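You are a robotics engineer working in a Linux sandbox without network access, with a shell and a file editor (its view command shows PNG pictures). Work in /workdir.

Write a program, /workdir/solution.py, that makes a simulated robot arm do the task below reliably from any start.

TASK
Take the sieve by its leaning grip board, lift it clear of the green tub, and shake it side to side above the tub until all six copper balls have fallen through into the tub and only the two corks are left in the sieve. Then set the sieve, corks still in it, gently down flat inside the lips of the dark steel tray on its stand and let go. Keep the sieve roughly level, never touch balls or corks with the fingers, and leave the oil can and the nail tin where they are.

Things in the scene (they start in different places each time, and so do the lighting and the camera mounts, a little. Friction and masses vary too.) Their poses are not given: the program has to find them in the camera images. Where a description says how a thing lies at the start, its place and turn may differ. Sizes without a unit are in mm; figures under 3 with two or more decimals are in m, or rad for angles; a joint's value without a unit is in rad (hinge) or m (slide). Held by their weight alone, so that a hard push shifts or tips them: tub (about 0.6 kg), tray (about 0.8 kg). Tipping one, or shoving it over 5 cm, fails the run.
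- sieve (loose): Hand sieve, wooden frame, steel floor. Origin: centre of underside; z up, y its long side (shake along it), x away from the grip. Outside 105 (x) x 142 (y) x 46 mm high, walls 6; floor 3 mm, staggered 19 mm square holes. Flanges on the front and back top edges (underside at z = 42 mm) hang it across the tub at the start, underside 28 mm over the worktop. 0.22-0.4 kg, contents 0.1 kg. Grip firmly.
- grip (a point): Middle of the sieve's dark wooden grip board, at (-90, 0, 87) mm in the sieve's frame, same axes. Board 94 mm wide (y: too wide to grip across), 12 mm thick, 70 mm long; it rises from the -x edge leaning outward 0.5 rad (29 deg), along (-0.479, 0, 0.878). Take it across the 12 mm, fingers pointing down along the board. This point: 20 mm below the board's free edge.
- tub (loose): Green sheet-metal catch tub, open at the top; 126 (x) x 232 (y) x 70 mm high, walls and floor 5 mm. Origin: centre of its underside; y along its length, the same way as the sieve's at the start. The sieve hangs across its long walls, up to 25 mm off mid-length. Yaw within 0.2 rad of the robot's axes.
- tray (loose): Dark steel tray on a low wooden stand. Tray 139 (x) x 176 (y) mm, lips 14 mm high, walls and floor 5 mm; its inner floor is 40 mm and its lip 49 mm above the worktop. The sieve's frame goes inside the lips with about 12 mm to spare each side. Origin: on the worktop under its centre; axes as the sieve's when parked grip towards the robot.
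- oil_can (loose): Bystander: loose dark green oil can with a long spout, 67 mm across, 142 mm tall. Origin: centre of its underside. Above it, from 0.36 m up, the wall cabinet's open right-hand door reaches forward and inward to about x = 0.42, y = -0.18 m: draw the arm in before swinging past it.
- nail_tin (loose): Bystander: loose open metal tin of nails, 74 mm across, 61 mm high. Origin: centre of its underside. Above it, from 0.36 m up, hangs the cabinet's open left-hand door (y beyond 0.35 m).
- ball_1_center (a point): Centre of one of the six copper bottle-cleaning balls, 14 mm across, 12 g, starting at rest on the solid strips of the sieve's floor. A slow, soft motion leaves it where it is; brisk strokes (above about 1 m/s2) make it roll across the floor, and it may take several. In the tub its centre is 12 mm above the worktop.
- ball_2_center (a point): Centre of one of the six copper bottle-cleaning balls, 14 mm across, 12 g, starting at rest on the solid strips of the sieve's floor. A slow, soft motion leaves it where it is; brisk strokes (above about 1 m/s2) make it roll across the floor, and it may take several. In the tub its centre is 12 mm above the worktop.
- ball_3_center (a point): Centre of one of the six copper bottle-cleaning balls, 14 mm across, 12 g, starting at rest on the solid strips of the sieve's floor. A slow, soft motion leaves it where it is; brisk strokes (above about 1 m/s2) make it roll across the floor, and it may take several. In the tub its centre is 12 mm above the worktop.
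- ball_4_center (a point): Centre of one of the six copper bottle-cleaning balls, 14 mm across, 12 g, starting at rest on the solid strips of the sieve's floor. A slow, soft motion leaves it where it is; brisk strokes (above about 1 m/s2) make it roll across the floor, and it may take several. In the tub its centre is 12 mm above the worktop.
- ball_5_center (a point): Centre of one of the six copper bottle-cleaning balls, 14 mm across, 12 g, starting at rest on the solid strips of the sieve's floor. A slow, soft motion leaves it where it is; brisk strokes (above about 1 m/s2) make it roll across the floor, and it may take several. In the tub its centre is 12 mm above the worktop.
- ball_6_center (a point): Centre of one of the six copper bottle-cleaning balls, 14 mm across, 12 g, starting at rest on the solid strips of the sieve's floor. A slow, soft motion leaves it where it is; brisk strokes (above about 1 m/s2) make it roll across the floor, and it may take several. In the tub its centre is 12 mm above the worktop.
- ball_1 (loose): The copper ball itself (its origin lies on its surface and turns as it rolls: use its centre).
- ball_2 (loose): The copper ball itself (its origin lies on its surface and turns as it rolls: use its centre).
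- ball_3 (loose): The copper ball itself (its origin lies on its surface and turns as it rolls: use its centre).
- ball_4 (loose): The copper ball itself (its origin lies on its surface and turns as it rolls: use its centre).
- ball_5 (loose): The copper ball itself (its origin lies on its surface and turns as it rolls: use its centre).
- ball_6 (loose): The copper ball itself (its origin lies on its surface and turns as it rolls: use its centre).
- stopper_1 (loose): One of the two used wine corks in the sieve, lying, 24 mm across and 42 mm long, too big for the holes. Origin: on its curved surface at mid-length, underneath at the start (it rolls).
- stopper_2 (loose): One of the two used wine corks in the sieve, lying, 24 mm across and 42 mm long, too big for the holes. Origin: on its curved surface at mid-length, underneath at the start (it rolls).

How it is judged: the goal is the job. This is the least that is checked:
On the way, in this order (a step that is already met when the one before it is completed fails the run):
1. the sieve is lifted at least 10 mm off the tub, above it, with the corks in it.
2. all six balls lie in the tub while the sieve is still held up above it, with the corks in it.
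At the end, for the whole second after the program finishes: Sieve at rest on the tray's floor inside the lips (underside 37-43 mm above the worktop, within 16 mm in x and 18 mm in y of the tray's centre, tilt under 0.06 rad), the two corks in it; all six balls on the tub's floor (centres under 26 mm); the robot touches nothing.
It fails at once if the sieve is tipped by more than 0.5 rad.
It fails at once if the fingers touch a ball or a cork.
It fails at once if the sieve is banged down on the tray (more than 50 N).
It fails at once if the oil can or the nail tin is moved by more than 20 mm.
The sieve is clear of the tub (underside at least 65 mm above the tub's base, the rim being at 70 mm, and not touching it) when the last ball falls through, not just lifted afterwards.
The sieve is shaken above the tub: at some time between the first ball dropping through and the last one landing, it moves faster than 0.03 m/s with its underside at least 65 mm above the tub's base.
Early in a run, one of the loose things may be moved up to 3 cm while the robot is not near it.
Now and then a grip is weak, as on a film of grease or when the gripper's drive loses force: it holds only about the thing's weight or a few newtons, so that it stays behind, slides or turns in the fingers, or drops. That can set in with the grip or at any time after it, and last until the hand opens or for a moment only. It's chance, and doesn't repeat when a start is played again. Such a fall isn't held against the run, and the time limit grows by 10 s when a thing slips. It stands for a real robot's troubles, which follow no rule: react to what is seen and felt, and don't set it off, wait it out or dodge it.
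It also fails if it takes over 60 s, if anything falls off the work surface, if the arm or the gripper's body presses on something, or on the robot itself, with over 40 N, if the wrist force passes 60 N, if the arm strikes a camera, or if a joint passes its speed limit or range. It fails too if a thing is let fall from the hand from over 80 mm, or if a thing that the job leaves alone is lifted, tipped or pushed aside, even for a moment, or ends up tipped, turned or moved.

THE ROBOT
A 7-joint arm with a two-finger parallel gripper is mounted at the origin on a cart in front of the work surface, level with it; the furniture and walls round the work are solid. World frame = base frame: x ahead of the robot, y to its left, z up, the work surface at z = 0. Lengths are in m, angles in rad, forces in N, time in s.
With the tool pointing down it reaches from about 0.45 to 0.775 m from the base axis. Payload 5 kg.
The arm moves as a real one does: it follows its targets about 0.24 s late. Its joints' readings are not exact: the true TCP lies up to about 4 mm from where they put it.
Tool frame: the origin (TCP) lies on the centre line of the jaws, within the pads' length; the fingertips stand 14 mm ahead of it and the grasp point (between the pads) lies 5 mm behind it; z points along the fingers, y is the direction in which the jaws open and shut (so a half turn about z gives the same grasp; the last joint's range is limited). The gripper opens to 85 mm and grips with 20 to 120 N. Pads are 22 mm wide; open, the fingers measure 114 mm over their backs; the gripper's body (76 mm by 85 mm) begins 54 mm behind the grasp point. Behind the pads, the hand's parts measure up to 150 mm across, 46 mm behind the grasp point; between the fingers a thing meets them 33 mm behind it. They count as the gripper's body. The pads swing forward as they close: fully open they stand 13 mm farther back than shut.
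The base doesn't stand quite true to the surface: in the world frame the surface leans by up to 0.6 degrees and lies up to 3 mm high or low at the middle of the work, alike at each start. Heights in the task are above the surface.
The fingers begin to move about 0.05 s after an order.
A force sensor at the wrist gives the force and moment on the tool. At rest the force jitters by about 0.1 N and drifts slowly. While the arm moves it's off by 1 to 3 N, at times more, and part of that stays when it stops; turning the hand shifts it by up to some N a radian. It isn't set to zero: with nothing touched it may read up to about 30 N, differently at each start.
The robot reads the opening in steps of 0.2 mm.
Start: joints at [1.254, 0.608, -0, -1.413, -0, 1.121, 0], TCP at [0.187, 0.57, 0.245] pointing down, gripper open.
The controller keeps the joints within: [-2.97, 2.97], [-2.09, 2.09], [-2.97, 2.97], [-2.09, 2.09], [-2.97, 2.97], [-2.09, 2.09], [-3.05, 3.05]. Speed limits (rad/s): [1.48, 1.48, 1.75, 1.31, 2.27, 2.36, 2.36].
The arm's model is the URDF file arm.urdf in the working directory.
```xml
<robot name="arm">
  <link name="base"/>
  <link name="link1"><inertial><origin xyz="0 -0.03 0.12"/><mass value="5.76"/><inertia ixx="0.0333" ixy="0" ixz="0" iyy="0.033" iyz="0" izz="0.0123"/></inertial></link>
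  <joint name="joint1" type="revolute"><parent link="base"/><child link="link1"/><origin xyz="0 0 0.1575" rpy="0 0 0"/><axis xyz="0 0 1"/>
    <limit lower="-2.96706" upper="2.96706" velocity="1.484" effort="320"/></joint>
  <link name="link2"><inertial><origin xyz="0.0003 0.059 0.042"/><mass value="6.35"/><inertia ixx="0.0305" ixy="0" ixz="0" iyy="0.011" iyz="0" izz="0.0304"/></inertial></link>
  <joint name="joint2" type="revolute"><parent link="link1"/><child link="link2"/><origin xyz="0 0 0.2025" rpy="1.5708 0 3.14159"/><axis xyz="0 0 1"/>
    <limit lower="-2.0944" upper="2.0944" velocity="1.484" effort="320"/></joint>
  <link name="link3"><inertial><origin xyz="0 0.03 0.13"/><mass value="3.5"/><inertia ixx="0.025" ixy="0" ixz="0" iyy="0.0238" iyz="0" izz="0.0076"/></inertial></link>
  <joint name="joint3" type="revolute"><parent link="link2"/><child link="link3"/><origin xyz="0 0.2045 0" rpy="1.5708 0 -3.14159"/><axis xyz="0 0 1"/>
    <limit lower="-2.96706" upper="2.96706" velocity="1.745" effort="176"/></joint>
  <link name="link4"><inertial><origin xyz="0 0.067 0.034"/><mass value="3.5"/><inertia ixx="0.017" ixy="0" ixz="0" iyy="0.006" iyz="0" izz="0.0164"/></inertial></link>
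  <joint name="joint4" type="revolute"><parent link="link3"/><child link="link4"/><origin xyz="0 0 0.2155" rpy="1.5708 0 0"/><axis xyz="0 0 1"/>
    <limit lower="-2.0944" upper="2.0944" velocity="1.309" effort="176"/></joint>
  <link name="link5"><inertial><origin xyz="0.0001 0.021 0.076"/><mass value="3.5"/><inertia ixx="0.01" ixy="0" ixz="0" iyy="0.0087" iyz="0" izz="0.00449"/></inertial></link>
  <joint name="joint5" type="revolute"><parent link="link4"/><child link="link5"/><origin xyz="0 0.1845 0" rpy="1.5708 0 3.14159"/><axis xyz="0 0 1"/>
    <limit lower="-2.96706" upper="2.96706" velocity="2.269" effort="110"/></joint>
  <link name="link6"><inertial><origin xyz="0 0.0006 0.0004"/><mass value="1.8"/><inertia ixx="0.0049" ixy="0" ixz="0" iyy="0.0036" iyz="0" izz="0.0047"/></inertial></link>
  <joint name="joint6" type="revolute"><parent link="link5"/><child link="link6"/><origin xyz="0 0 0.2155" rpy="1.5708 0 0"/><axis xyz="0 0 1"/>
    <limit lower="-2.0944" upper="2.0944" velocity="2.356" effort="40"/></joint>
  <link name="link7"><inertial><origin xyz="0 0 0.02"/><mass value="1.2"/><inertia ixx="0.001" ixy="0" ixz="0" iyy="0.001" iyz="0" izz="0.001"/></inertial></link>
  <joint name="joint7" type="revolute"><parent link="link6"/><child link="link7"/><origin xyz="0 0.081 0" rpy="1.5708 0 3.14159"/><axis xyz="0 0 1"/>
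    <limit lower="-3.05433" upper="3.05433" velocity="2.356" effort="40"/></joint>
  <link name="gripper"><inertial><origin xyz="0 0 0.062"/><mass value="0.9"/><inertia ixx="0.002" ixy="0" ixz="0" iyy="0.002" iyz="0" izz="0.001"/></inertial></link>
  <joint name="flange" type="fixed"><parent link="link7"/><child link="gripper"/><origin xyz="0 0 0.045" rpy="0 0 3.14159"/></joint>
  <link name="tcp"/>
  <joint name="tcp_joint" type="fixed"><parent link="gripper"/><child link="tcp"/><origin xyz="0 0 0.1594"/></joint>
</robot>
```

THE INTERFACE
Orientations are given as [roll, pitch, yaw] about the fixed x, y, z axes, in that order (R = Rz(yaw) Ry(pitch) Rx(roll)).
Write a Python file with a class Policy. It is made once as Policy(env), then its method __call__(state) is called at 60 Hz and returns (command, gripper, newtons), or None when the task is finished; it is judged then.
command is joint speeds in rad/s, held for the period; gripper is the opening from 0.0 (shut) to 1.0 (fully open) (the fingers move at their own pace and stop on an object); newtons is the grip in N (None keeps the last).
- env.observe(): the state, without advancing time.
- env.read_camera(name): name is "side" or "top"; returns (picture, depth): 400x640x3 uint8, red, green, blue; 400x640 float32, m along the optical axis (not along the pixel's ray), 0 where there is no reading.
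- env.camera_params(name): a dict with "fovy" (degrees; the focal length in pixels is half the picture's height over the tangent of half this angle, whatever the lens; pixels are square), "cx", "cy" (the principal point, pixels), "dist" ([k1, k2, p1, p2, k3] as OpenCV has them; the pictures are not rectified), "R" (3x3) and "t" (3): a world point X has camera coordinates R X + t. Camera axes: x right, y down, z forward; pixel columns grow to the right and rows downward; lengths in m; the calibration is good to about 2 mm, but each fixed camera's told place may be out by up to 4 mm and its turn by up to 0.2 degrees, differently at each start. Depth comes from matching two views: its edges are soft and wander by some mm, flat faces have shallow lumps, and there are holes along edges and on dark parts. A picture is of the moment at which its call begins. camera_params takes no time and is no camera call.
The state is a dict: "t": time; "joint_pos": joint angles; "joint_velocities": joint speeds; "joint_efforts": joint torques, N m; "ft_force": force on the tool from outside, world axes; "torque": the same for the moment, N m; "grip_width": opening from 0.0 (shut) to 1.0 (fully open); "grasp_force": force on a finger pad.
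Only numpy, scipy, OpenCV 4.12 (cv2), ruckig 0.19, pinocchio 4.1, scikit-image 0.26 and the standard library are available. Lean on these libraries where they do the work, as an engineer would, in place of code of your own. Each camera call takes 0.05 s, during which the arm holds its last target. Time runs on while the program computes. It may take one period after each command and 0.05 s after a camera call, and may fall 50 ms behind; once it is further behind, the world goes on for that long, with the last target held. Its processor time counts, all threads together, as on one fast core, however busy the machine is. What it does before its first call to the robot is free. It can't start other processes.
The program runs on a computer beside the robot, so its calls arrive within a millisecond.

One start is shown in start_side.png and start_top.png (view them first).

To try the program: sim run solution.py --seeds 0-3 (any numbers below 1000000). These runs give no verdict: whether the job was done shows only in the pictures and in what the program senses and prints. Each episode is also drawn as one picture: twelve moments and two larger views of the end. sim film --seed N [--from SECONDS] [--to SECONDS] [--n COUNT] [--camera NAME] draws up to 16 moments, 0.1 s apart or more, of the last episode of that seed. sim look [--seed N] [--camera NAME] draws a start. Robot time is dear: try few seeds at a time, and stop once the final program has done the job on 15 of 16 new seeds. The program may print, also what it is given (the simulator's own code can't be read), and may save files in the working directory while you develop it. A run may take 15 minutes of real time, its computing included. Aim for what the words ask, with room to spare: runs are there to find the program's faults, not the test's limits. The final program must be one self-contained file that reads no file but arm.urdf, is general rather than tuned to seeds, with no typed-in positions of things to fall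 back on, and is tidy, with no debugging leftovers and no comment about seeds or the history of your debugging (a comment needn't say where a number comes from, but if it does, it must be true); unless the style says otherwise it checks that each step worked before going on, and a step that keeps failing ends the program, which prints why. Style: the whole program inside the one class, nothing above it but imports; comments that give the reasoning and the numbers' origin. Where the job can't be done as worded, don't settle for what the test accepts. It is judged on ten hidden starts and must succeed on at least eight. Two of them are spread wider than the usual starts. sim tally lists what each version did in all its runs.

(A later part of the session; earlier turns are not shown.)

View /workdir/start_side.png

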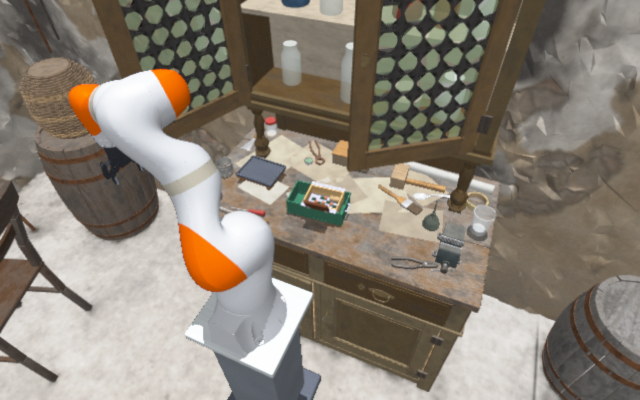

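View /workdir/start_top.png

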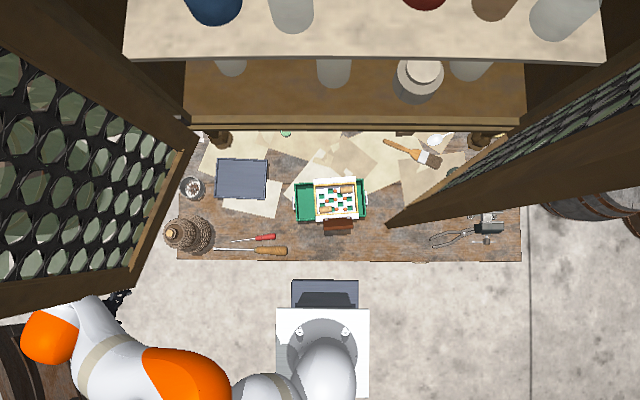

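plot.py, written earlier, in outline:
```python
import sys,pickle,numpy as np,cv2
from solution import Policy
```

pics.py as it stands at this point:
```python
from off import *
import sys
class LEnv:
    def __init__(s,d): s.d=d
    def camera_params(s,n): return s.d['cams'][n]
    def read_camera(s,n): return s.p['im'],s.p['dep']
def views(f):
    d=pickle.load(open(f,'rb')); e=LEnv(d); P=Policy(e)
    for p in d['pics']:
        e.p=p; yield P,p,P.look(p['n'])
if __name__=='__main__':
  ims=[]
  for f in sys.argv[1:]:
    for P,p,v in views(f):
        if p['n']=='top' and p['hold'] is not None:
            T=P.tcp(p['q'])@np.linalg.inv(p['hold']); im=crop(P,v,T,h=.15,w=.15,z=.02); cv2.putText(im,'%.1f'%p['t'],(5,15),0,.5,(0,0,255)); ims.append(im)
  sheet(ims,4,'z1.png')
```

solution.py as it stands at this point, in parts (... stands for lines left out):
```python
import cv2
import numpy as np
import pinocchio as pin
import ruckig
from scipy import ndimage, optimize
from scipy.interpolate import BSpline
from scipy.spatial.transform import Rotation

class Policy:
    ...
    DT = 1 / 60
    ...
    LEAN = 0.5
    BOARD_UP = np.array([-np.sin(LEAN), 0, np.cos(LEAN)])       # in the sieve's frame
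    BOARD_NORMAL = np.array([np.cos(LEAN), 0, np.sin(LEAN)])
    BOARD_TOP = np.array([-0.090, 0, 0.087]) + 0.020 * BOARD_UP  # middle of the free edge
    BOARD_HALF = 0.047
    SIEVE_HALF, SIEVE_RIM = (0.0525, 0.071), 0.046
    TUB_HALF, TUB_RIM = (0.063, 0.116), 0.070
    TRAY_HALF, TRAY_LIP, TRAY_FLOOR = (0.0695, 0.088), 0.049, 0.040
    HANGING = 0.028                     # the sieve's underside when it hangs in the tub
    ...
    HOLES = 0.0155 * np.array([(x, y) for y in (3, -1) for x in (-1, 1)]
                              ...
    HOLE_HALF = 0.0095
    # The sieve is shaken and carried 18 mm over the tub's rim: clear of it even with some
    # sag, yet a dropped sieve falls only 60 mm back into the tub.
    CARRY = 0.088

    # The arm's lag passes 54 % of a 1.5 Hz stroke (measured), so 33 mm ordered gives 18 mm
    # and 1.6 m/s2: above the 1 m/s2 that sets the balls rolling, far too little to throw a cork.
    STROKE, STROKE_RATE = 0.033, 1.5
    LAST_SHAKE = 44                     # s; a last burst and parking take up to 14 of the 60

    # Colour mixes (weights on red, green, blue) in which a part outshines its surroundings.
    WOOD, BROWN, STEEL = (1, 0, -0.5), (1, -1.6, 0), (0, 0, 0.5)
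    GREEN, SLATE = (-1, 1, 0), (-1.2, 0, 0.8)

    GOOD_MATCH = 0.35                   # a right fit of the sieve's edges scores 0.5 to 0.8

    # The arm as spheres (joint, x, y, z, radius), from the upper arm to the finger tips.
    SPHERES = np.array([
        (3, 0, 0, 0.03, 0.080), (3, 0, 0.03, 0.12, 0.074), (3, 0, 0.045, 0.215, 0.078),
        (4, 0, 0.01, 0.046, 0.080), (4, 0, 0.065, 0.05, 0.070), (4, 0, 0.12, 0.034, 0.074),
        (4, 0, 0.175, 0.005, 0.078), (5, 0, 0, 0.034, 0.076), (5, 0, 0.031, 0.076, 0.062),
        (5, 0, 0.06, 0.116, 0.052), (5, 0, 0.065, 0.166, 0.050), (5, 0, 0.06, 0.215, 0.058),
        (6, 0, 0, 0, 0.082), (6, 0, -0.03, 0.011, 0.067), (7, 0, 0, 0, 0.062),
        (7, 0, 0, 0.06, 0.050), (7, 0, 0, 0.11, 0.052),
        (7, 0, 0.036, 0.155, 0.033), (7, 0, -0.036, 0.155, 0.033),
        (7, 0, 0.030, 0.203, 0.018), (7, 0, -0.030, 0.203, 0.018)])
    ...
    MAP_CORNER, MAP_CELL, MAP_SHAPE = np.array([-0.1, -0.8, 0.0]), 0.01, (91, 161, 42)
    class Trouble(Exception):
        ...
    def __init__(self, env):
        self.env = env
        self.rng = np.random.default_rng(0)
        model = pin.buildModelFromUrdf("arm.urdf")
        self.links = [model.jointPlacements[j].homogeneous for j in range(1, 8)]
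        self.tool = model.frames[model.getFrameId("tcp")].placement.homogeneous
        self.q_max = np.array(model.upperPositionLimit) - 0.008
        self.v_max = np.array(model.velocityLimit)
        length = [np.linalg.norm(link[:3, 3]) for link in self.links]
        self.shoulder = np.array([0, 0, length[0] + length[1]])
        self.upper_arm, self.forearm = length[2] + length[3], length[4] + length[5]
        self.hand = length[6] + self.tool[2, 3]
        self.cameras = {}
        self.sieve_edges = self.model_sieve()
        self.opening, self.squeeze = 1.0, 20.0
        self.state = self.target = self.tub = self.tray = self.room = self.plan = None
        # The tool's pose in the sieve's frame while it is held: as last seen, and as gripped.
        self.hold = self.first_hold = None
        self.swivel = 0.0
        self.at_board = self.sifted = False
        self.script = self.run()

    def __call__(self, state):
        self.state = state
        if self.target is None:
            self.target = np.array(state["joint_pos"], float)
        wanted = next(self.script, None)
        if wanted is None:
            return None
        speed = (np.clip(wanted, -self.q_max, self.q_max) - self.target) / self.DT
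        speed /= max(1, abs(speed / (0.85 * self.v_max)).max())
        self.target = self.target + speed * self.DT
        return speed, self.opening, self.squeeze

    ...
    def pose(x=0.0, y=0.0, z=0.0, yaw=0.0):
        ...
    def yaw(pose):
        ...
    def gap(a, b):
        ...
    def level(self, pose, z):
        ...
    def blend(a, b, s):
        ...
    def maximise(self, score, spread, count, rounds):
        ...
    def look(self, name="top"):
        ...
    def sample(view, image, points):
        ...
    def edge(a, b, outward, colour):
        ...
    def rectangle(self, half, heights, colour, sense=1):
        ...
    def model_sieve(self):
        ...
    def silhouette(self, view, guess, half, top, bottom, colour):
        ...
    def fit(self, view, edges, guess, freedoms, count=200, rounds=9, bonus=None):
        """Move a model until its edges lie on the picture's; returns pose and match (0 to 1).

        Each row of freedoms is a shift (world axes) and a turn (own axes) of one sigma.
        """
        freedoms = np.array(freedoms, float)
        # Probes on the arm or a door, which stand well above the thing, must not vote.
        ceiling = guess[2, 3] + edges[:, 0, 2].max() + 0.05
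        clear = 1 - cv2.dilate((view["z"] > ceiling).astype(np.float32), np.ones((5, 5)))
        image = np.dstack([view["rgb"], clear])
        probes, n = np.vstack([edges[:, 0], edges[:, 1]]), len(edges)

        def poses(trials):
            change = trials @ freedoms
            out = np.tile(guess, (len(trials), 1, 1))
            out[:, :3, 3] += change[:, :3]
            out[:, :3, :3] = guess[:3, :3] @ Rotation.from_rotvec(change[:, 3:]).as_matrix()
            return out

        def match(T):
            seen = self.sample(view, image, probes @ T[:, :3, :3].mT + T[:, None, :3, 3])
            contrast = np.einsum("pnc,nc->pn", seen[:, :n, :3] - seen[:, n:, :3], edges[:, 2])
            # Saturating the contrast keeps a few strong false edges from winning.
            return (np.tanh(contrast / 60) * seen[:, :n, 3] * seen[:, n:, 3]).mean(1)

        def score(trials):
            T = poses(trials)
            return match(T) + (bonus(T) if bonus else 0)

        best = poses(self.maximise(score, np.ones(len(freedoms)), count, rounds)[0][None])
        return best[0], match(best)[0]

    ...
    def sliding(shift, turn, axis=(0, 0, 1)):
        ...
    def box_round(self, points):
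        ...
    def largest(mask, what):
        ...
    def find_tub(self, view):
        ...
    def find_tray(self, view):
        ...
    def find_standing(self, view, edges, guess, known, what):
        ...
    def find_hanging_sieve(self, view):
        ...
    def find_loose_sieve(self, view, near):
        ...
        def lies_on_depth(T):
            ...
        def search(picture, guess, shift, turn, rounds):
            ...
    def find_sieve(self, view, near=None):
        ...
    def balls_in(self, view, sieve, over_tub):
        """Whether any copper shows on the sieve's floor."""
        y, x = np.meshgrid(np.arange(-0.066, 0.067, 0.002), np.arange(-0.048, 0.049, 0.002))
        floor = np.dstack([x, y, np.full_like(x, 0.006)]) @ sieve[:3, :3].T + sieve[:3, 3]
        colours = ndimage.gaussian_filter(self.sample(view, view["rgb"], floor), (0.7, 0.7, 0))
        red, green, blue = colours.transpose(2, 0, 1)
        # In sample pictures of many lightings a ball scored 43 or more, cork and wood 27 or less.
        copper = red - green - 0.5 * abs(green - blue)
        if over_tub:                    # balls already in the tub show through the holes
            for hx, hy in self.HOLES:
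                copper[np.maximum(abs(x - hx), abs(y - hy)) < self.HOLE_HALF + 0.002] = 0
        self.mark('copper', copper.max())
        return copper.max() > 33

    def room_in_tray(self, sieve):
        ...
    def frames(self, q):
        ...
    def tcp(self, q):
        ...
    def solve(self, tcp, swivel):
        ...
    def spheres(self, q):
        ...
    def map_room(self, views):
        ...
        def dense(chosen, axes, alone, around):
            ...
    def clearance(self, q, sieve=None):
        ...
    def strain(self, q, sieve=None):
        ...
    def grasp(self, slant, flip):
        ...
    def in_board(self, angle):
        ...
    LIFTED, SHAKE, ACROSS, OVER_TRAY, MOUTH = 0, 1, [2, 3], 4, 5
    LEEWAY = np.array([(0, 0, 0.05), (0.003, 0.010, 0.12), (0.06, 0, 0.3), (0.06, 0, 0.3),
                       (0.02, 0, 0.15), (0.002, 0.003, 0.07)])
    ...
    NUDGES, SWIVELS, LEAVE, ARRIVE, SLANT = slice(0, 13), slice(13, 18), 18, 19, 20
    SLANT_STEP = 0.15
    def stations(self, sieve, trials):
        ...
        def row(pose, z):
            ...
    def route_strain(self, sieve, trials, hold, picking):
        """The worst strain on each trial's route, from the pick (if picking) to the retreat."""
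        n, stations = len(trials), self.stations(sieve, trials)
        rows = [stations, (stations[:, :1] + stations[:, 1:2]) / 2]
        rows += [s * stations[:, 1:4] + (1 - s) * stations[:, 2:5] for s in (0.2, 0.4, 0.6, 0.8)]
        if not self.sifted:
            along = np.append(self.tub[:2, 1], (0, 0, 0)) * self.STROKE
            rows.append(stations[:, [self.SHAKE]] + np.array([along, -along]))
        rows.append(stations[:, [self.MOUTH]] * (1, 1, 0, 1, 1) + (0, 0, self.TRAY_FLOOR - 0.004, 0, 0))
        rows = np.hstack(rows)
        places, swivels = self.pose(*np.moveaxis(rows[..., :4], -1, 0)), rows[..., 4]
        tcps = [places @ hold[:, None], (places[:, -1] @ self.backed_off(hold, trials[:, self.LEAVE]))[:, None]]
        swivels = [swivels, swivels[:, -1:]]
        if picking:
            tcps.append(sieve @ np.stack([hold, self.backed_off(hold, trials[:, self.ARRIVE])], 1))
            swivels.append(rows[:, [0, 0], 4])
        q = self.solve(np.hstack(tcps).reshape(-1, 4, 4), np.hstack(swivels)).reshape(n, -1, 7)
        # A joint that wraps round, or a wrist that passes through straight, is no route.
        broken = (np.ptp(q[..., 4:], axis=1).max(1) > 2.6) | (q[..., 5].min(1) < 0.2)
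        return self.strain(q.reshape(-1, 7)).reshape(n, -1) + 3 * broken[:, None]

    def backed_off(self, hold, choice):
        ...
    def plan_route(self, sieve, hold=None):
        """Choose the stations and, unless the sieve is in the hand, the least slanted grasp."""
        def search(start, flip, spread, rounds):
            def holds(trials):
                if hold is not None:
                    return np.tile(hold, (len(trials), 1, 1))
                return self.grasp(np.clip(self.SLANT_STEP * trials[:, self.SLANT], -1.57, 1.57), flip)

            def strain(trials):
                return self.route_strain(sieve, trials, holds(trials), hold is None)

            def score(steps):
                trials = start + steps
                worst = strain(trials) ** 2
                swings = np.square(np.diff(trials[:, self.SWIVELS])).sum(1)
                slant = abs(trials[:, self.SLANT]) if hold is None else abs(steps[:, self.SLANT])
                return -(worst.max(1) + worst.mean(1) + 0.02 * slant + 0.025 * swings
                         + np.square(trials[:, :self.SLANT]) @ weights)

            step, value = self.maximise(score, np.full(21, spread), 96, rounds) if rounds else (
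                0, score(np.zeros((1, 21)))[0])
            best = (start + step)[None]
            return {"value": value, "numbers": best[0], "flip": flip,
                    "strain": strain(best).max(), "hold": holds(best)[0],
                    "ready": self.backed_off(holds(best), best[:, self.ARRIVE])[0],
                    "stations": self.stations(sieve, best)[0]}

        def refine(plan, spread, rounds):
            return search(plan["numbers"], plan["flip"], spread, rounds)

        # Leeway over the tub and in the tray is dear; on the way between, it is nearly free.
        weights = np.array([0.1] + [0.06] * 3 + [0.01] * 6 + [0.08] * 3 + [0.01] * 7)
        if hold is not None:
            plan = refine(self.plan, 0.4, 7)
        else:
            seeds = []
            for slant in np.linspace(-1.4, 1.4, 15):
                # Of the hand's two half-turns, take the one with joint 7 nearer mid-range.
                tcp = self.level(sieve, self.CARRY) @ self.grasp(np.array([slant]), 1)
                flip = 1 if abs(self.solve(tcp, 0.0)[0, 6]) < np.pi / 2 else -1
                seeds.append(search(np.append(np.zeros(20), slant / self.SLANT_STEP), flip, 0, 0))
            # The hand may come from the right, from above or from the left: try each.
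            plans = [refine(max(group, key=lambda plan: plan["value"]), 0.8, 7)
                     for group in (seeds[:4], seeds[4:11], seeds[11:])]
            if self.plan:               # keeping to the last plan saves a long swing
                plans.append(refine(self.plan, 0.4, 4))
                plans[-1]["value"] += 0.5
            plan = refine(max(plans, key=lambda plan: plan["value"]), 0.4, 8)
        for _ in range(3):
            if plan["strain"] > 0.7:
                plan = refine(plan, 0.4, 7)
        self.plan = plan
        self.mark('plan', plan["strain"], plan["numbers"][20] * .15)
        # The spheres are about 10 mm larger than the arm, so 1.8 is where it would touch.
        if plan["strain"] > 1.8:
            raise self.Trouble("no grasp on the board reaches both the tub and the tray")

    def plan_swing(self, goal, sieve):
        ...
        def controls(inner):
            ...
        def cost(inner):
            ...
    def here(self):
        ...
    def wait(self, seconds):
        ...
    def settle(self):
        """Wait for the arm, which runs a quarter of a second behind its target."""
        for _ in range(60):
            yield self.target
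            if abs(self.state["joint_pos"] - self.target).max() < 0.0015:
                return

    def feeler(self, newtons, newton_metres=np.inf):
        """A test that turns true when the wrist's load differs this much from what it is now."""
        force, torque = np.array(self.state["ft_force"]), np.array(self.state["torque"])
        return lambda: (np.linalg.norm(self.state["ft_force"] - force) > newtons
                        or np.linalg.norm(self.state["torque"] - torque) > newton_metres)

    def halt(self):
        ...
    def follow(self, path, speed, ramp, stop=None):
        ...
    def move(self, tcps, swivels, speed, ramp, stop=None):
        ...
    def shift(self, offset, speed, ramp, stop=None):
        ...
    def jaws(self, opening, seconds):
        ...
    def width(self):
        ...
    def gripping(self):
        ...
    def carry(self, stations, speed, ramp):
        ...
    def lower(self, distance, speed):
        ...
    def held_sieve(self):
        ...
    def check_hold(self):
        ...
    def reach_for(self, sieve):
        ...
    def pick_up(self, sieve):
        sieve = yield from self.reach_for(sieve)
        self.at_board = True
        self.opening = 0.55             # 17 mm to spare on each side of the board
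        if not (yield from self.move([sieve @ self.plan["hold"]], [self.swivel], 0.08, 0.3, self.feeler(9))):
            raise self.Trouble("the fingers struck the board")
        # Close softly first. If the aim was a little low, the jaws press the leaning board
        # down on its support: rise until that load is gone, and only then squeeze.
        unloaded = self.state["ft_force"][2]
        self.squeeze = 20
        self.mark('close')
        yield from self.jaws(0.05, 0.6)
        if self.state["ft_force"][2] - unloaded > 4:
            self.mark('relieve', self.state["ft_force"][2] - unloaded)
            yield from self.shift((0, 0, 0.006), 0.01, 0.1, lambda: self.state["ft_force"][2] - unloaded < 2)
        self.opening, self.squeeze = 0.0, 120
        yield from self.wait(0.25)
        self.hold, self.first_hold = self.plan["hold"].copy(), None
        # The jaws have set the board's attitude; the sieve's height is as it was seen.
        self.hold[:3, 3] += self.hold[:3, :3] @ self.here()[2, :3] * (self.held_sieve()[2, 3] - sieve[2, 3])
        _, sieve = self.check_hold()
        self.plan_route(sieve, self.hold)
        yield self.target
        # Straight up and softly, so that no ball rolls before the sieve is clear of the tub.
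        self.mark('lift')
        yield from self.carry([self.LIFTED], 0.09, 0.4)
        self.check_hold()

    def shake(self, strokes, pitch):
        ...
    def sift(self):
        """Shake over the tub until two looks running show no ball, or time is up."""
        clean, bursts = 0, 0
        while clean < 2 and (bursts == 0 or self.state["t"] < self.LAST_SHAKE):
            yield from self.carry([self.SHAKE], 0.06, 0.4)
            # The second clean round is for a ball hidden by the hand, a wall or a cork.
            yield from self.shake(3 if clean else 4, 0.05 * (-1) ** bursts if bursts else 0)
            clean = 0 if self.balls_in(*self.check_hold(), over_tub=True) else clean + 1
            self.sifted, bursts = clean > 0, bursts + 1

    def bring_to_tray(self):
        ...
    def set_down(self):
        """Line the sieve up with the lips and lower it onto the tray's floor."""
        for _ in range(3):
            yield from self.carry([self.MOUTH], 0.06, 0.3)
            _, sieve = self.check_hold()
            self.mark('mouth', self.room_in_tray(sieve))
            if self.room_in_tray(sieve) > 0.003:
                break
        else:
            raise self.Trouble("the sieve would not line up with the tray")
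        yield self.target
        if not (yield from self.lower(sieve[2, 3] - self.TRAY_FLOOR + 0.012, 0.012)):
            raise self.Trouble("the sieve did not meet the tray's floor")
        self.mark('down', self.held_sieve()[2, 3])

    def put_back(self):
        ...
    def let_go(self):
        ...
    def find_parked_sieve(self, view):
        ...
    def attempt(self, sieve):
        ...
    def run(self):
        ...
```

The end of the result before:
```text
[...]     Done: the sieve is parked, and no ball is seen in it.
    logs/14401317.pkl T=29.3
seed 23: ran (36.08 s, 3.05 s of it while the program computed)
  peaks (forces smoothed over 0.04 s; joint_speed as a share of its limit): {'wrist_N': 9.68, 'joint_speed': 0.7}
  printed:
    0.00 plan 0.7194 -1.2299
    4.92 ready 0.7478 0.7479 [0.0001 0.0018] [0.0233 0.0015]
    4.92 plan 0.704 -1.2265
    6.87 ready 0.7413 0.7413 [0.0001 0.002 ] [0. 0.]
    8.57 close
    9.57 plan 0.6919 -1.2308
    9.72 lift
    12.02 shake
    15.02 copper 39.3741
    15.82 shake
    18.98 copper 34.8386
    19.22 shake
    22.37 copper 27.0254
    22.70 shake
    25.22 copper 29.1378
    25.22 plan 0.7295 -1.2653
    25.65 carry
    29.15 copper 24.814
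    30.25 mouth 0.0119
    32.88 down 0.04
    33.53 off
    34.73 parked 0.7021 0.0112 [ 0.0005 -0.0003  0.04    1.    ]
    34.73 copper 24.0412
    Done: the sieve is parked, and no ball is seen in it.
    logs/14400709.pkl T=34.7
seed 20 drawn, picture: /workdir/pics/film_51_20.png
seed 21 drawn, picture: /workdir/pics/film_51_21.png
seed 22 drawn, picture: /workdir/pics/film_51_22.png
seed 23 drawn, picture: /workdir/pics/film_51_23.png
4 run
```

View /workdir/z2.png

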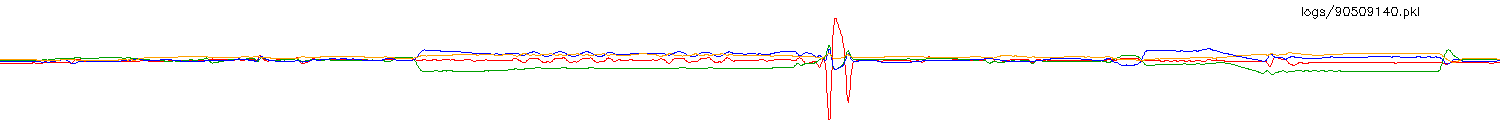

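```bash
cd /workdir; python3 -c "
from plot import *
plot('logs/4648698.pkl',21,26,'z2.png')"; cat > sel.py <<'E'
from pics import *
ims=[]
for f,ts in (('14400709',(15.02,18.98,22.37,25.22)),('4648698',(22.38,23.48,25.73)),('21280269',(28.26,))):
    for P,p,v in views(f'logs/{f}.pkl'):
        if min(abs(p['t']-t) for t in ts)<.02:
            T=P.tcp(p['q'])@np.linalg.inv(p['hold']) if p['hold'] is not None else P.level(p['tray'],.04)
            im=crop(P,v,T,h=.13,w=.13,z=.006,res=.0006); cv2.putText(im,f+' %.1f'%p['t'],(5,15),0,.5,(0,0,255)); ims.append(im)
sheet(ims,5,'z1.png')
E
python3 sel.py
```

View /workdir/z2.png

View /workdir/z1.png

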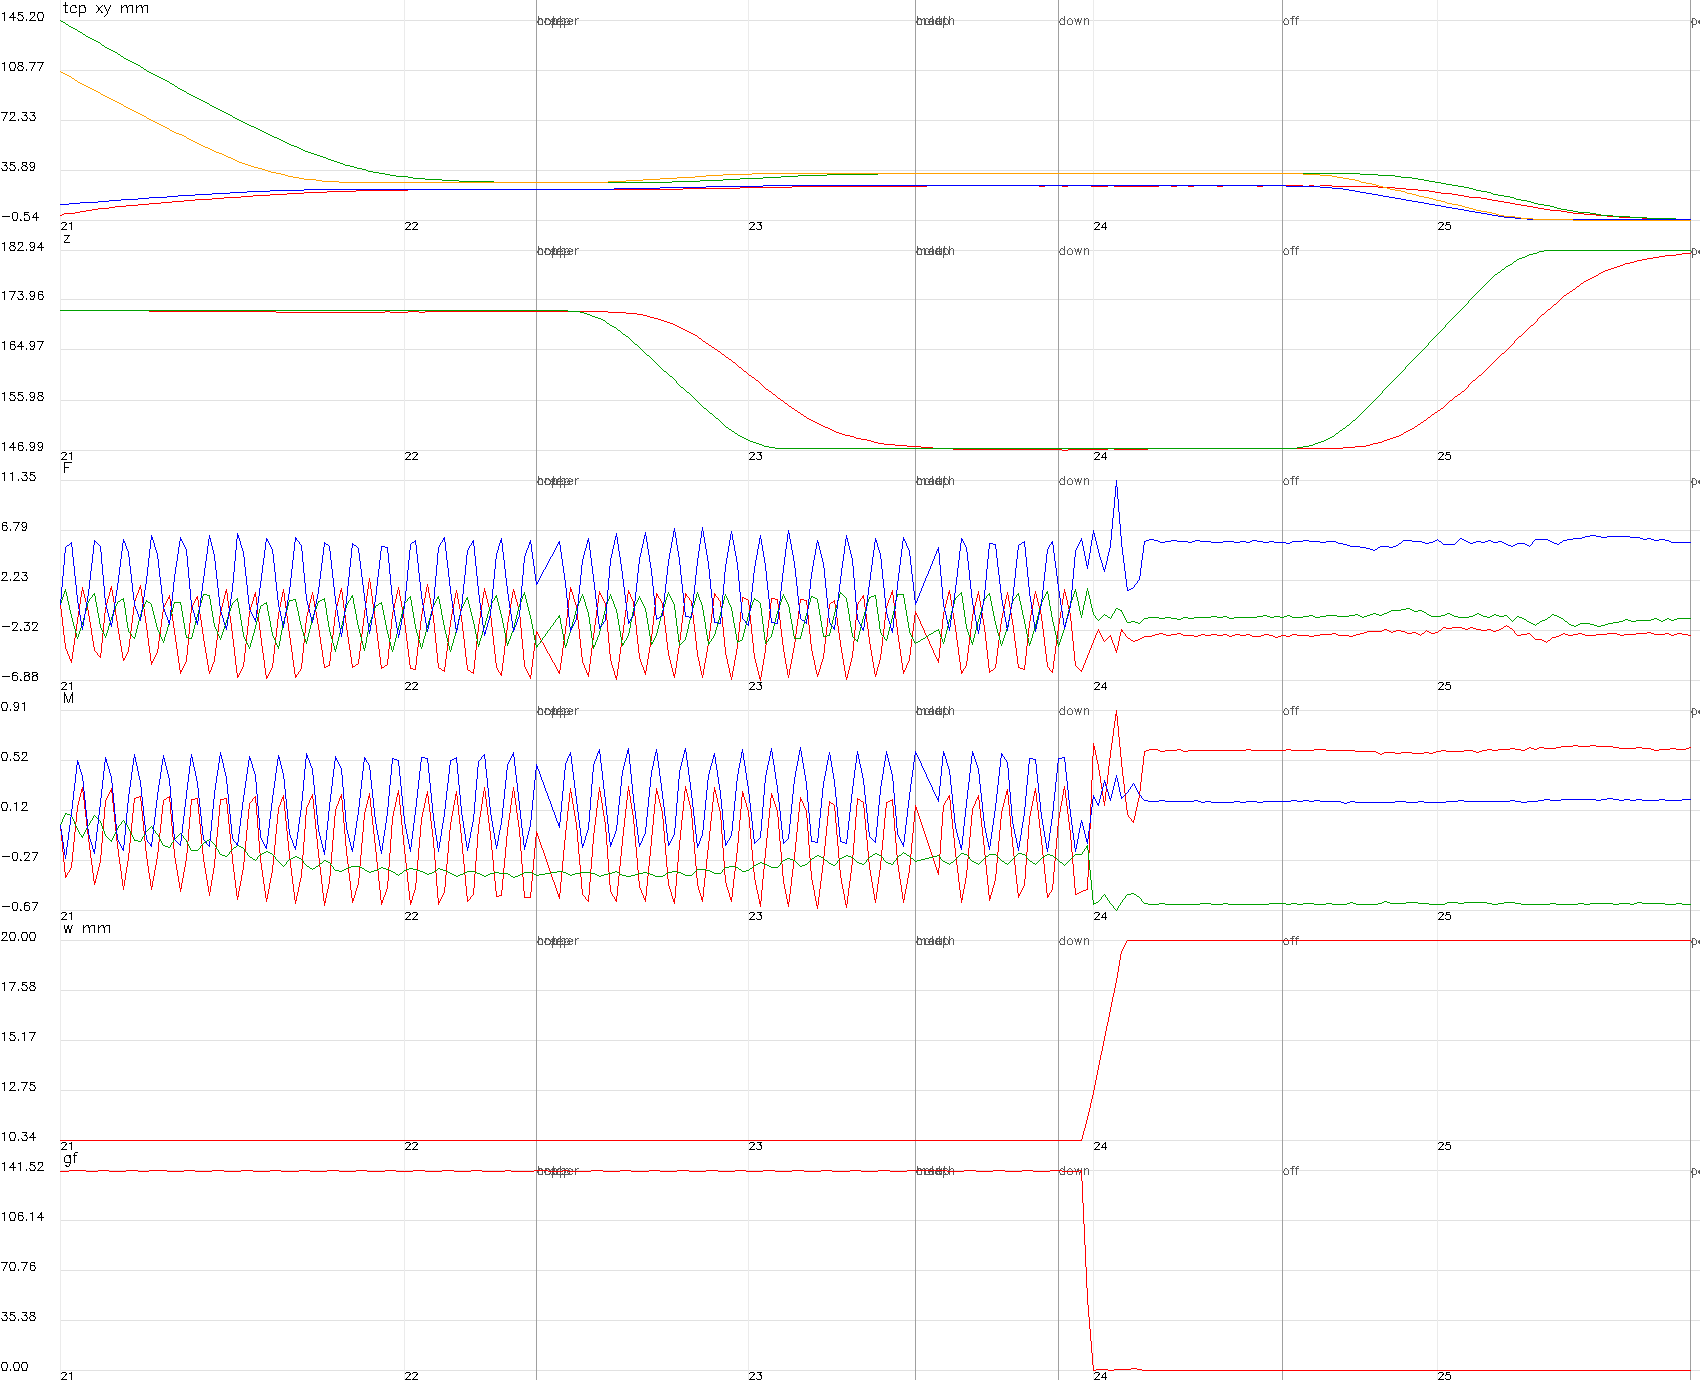

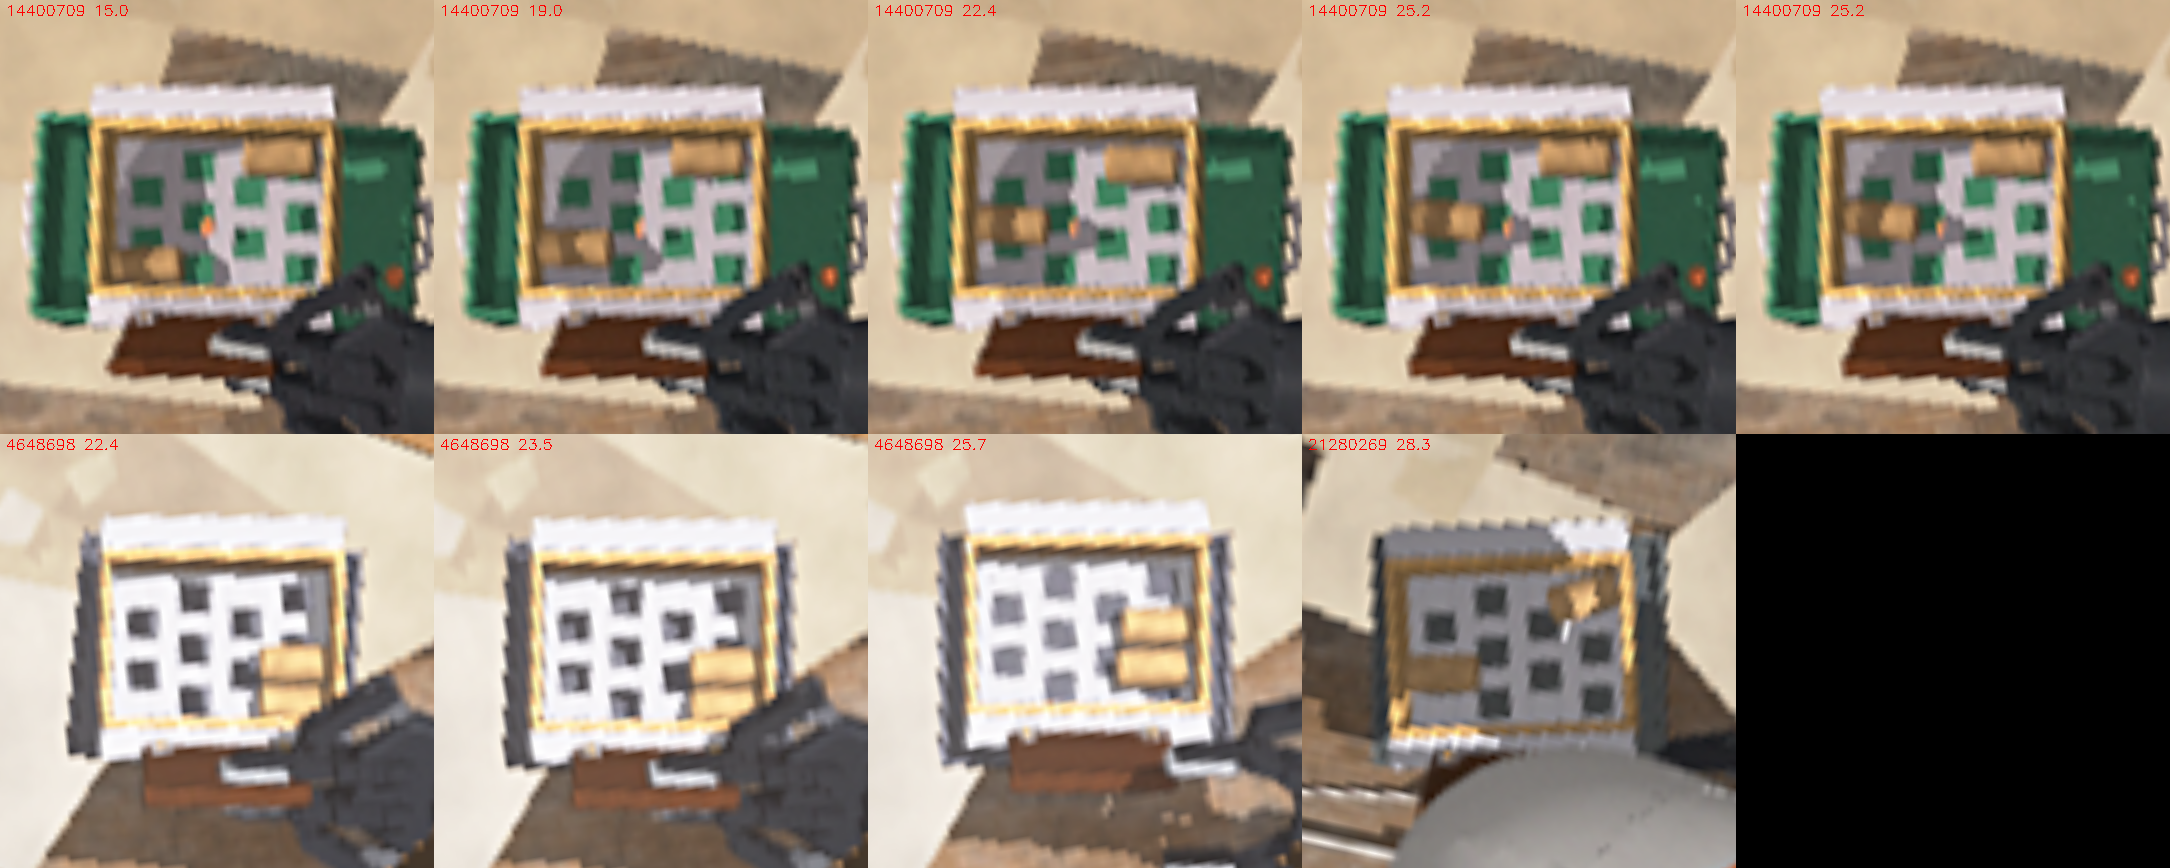

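```bash
cd /workdir; python3 - <<'E'
s=open('part1.py').read()
s=s.replace("import cv2\n","from collections import deque\n\nimport cv2\n",1)
s=s.replace("""        self.state = state
""","""        self.state = state
        self.loads.append(np.append(state["ft_force"], state["torque"]))
""")
s=s.replace("""        self.swivel = 0.0
""","""        self.loads = deque(maxlen=30)   # the wrist's force and torque over the last half second
        self.swivel = 0.0
""")
s=s.replace("""            return (np.tanh(contrast / 60) * seen[:, :n, 3] * seen[:, n:, 3]).mean(1)
""","""            visible = seen[:, :n, 3] * seen[:, n:, 3]
            return (np.tanh(contrast / 60) * visible).mean(1), visible.mean(1)
""").replace("return match(T) + (bonus(T)","return match(T)[0] + (bonus(T)")
s=s.replace("""        return best[0], match(best)[0]
""","""        votes, visible = match(best)
        return best[0], votes[0] / max(visible[0], 0.7)
""")
s=s.replace("GOOD_MATCH = 0.35 ","GOOD_MATCH = 0.32 ").replace("scores 0.5 to 0.8","scores 0.45 to 0.8")
s=s.replace("LAST_SHAKE = 44                     # s; a last burst and parking take up to 14 of the 60","LAST_SHAKE = 40                     # s; a way back, a burst and parking take 19 of the 60")
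s=s.replace("np.full_like(x, 0.006)","np.full_like(x, 0.004)").replace("self.HOLE_HALF + 0.002]","self.HOLE_HALF + 0.003]")
open('part1.py','w').write(s)

s=open('part2.py').read()
s=s.replace("""        return self.strain(q.reshape(-1, 7)).reshape(n, -1) + 3 * broken[:, None]
""","""        strain = self.strain(q.reshape(-1, 7)).reshape(n, -1) + 3 * broken[:, None]
        for k in (self.SHAKE, self.MOUTH):
            strain[:, k] = np.maximum(strain[:, k], self.hiding(q[:, k], places[:, k]))
        return strain

    def hiding(self, q, sieves):
        \"\"\"How far the elbow covers the sieve in the top camera: 0 not at all, 1 by 40 mm.\"\"\"
        elbow, eye = self.SPHERES[:, 0] <= 4, self.cameras["top"]["eye"]
        rays = self.spheres(q)[:, elbow] - eye
        scale = (self.CARRY - eye[2]) / rays[..., 2]
        local = (eye + scale[..., None] * rays - sieves[:, None, :3, 3]) @ sieves[:, :3, :3]
        apart = np.linalg.norm(np.maximum(abs(local[..., :2]) - self.SIEVE_HALF, 0), axis=-1)
        return np.clip((scale * self.SPHERES[elbow, 4] - apart).max(1) / 0.04, 0, 1)
""")
s=s.replace('''"""The worst strain on each trial's route, from the pick (if picking) to the retreat."""''','''"""The strain at points along each trial's route, from the pick (if any) to the retreat."""''')
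s=s.replace("""            best = (start + step)[None]
""","""            best = (start + step)[None]
            best[:, self.SLANT] = np.arcsin(-holds(best)[:, 1, 2]) / self.SLANT_STEP
""")
s=s.replace("""                slant = abs(trials[:, self.SLANT]) if hold is None else abs(steps[:, self.SLANT])
                return -(worst.max(1) + worst.mean(1) + 0.02 * slant + 0.025 * swings
""","""                slant = abs(trials[:, self.SLANT]) if hold is None else 0
                return -(worst.max(1) + worst.mean(1) + 0.02 * slant + 0.025 * swings
""")
open('part2.py','w').write(s)

s=open('part3.py').read()
a=s.index("    def feeler(");b=s.index("    def halt(")
s=s[:a]+'''    def load(self, readings=5):
        """The wrist's force and torque, averaged because a tight grip can buzz by 4 N."""
        return np.mean(list(self.loads)[-readings:], 0)

    def feeler(self, newtons, newton_metres=np.inf):
        """A test that turns true when the wrist's load differs this much from what it is now."""
        before = self.load(15)

        def felt():
            change = self.load() - before
            return np.linalg.norm(change[:3]) > newtons or np.linalg.norm(change[3:]) > newton_metres
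        return felt

'''+s[b:]
s=s.replace('self.state["ft_force"][2]','self.load()[2]')
s=s.replace("""        self.opening, self.squeeze = 0.0, 120
""","""        # 70 N on the pads' 22 mm holds about three times the sieve's tipping moment.
        self.opening, self.squeeze = 0.0, 70
""")
s=s.replace("""        if not (yield from self.lower(sieve[2, 3] - self.TRAY_FLOOR + 0.012, 0.012)):
            raise self.Trouble("the sieve did not meet the tray's floor")
        self.mark('down', self.held_sieve()[2, 3])
""","""        for _ in range(3):
            if not (yield from self.lower(self.held_sieve()[2, 3] - self.TRAY_FLOOR + 0.012, 0.01)):
                break
            self.mark('down', self.held_sieve()[2, 3])
            # A touch higher than the lips is not the floor. If it was real, it comes again.
            if self.held_sieve()[2, 3] < self.TRAY_LIP:
                return
        raise self.Trouble("the sieve did not meet the tray's floor where expected")
""")
s=s.replace("""        while clean < 2 and (bursts == 0 or self.state["t"] < self.LAST_SHAKE):""","""        while bursts == 0 or (clean < 2 and bursts < 4 and self.state["t"] < self.LAST_SHAKE):""")
s=s.replace("until two looks running show no ball, or time is up.","until two looks running show no ball, for four bursts at most.")
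open('part3.py','w').write(s)
E
cat part[123].py > solution.py; cat solution.py wrap.py > dev.py; sim run dev.py --seeds 20,21,24,25 | grep -v -E " (tub|tray|lift|close|off|hang)\b" | tee o.txt; L=$(grep -o 'logs/[0-9]*.pkl' o.txt); python3 eff.py $L; python3 - <<'E'
import pickle,glob,os,numpy as np
for f in sorted(glob.glob('/workdir/logs/*.pkl'),key=os.path.getmtime)[-12:]:
    d=pickle.load(open(f,'rb'));L=d['log']; t=[t for t,m in d['marks'] if m=='mouth']
    if t: m=(L[:,0]>t[0]-1)&(L[:,0]<t[0]); print(f,np.diff(L[m,15:21],axis=0).std(0).round(2),L[m,22].mean().round())
E
```

```text
seed 20: ran (28.35 s, 2.02 s of it while the program computed)
  peaks (forces smoothed over 0.04 s; joint_speed as a share of its limit): {'wrist_N': 6.66, 'joint_speed': 0.7}
  printed:
    0.00 plan 0.6096 -1.2037
    5.27 ready 0.6093 0.6093 [0.0001 0.0025] [0.0232 0.0002]
    5.27 plan 0.6105 -1.1999
    6.89 ready 0.6088 0.6088 [0.0002 0.0002] [0. 0.]
    9.47 hold 0.5976
    9.47 creep 0.0 0.0
    9.47 plan 0.6061 -1.1931
    10.95 hold 0.609
    10.95 creep 0.0013 0.0683
    12.05 shake
    15.07 hold 0.6247
    15.07 creep 0.0014 0.0682
    15.07 copper 21.0384
    15.33 shake
    17.85 hold 0.618
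    17.85 creep 0.0013 0.0654
    17.85 copper 21.0537
    17.85 plan 0.6613 -1.2585
    18.05 carry
    21.40 hold 0.4622
    21.40 creep 0.0019 0.0718
    21.40 copper 20.6636
    22.60 hold 0.4452
    22.60 creep 0.0022 0.0743
    22.60 mouth 0.0106
    25.12 down 0.0449
    27.00 parked 0.4824 0.0092 [0.0006 0.002  0.04   1.    ]
    27.00 copper 20.5491
    Done: the sieve is parked, and no ball is seen in it.
    logs/71762500.pkl T=27.0
seed 21: ran (37.73 s, 5.0 s of it while the program computed)
  peaks (forces smoothed over 0.04 s; joint_speed as a share of its limit): {'wrist_N': 5.55, 'joint_speed': 0.7}
  printed:
    0.00 plan 1.0917 -1.5229
    4.63 ready 0.6481 0.6481 [0.0003 0.0038] [0.03   0.0029]
    4.63 plan 1.0315 -1.4804
    6.47 ready 0.6516 0.6515 [0.0002 0.001 ] [0. 0.]
    9.14 hold 0.667
    Trouble at 9.1 s: the sieve is not in the hand as it should be.
    9.14 putback 0.6583 [0.0029 0.0364]
    12.04 parked 0.1124 -0.0043 [ 0.0161 -0.0043  0.04    1.    ]
    12.04 loose 0.6458 [0.517  0.1919 0.0279] [-0.0054  0.0242 -0.161 ]
    12.04 plan 1.0208 -1.4866
    14.38 ready 0.6556 0.6556 [0. 0.] [0. 0.]
    16.98 hold 0.6711
    16.98 creep 0.0 0.0
    16.98 plan 1.0327 -1.4908
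    18.74 hold 0.674
    18.74 creep 0.0009 0.0024
    19.74 shake
    22.77 hold 0.6644
    22.77 creep 0.0014 0.0133
    22.77 copper 30.5078
    23.48 shake
    25.98 hold 0.6684
    25.98 creep 0.0023 0.0018
    25.98 copper 26.7316
    25.98 plan 1.0353 -1.4925
    26.42 carry
    30.35 hold 0.6536
    30.35 creep 0.0033 0.0057
    30.35 copper 20.2629
    31.45 hold 0.6422
    31.45 creep 0.0031 0.0068
    31.45 mouth 0.0108
    34.57 down 0.0389
    36.38 parked 0.6526 0.0106 [ 0.0003 -0.0001  0.04    1.    ]
    36.38 copper 21.0335
    Done: the sieve is parked, and no ball is seen in it.
    logs/71786403.pkl T=36.4
seed 24: ran (30.67 s, 3.02 s of it while the program computed)
  peaks (forces smoothed over 0.04 s; joint_speed as a share of its limit): {'wrist_N': 8.73, 'joint_speed': 0.7}
  printed:
    0.00 plan 0.8054 -1.3482
    5.75 ready 0.6385 0.6385 [0.0005 0.    ] [0.0296 0.0002]
    5.75 plan 0.8186 -1.3546
    7.27 ready 0.6386 0.6387 [0.0001 0.0002] [0. 0.]
    9.67 relieve 8.6573
    10.55 hold 0.6503
    10.55 creep 0.0 0.0
    10.55 plan 0.8008 -1.3527
    12.33 hold 0.6684
    12.33 creep 0.0009 0.0059
    13.30 shake
    16.27 hold 0.6859
    16.27 creep 0.0007 0.0132
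    16.27 copper 23.7826
    17.03 shake
    19.57 hold 0.6635
    19.57 creep 0.0011 0.0095
    19.57 copper 22.3101
    19.57 plan 0.8135 -1.3622
    20.01 carry
    23.31 hold 0.6219
    23.31 creep 0.0016 0.0119
    23.31 copper 23.1132
    24.51 hold 0.6126
    24.51 creep 0.0022 0.0162
    24.51 mouth 0.01
    27.43 down 0.0409
    29.32 parked 0.6709 0.0096 [0.0002 0.0009 0.04   1.    ]
    29.32 copper 21.985
    Done: the sieve is parked, and no ball is seen in it.
    logs/64456963.pkl T=29.3
seed 25: ran (30.16 s, 2.16 s of it while the program computed)
  peaks (forces smoothed over 0.04 s; joint_speed as a share of its limit): {'wrist_N': 7.01, 'joint_speed': 0.7}
  printed:
    0.00 plan 0.045 -1.3154
    5.66 ready 0.6506 0.6506 [0.0001 0.001 ] [0.0196 0.0039]
    5.66 plan 0.061 -1.2989
    7.49 ready 0.66 0.66 [0.0001 0.0005] [0. 0.]
    9.93 relieve 6.7285
    10.78 hold 0.6467
    10.78 creep 0.0 0.0
    10.78 plan 0.1281 -1.2979
    12.27 hold 0.6383
    12.27 creep 0.0005 0.0064
    13.48 shake
    16.52 hold 0.6286
    16.52 creep 0.0006 0.0185
    16.52 copper 23.2805
    17.17 shake
    19.72 hold 0.6284
    19.72 creep 0.001 0.0298
    19.72 copper 24.43
    19.72 plan 0.2723 -1.3277
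    19.96 carry
    22.76 hold 0.6239
    22.76 creep 0.0028 0.0261
    22.76 copper 24.086
    23.82 hold 0.6345
    23.82 creep 0.0022 0.0195
    23.82 mouth 0.0087
    26.94 down 0.039
    28.81 parked 0.6379 0.0084 [-0.0005  0.0002  0.04    1.    ]
    28.81 copper 24.504
    Done: the sieve is parked, and no ball is seen in it.
    logs/26298913.pkl T=28.8
seed 20 drawn, picture: /workdir/pics/film_55_20.png
seed 21 drawn, picture: /workdir/pics/film_55_21.png
seed 24 drawn, picture: /workdir/pics/film_55_24.png
seed 25 drawn, picture: /workdir/pics/film_55_25.png
4 run
logs/71762500.pkl resid [0.5 2.  1.1 0.7] clr 17 at 20.1 sph 7 carry z 87 tilt 0.005 qmax -0.02
logs/71786403.pkl resid [0.6 2.8 1.1 1. ] clr 6 at 28.1 sph 7 carry z 87 tilt 0.009 qmax -0.0
logs/64456963.pkl resid [0.5 2.7 2.9 1.2] clr 11 at 21.8 sph 7 carry z 86 tilt 0.005 qmax -0.013
logs/26298913.pkl resid [0.4 1.3 3.2 0.7] clr 30 at 26.7 sph 12 carry z 85 tilt 0.010 qmax -0.021
/workdir/logs/90509140.pkl [0.21 0.16 0.23 0.02 0.03 0.02] 117.0
/workdir/logs/55954168.pkl [0.23 0.24 0.25 0.02 0.02 0.02] 117.0
/workdir/logs/21280269.pkl [0.29 0.18 0.19 0.01 0.04 0.03] 137.0
/workdir/logs/4648698.pkl [3.36 2.03 3.71 0.38 0.03 0.33] 141.0
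/workdir/logs/14401317.pkl [0.27 0.19 0.22 0.02 0.05 0.02] 140.0
/workdir/logs/14400709.pkl [0.26 0.3  0.38 0.03 0.04 0.03] 140.0
/workdir/logs/71762500.pkl [0.16 0.17 0.19 0.01 0.01 0.01] 79.0
/workdir/logs/26298913.pkl [0.13 0.18 0.14 0.01 0.01 0.01] 82.0
/workdir/logs/64456963.pkl [0.17 0.15 0.17 0.01 0.01 0.01] 79.0
/workdir/logs/71786403.pkl [0.12 0.16 0.16 0.01 0.02 0.01] 81.0
```

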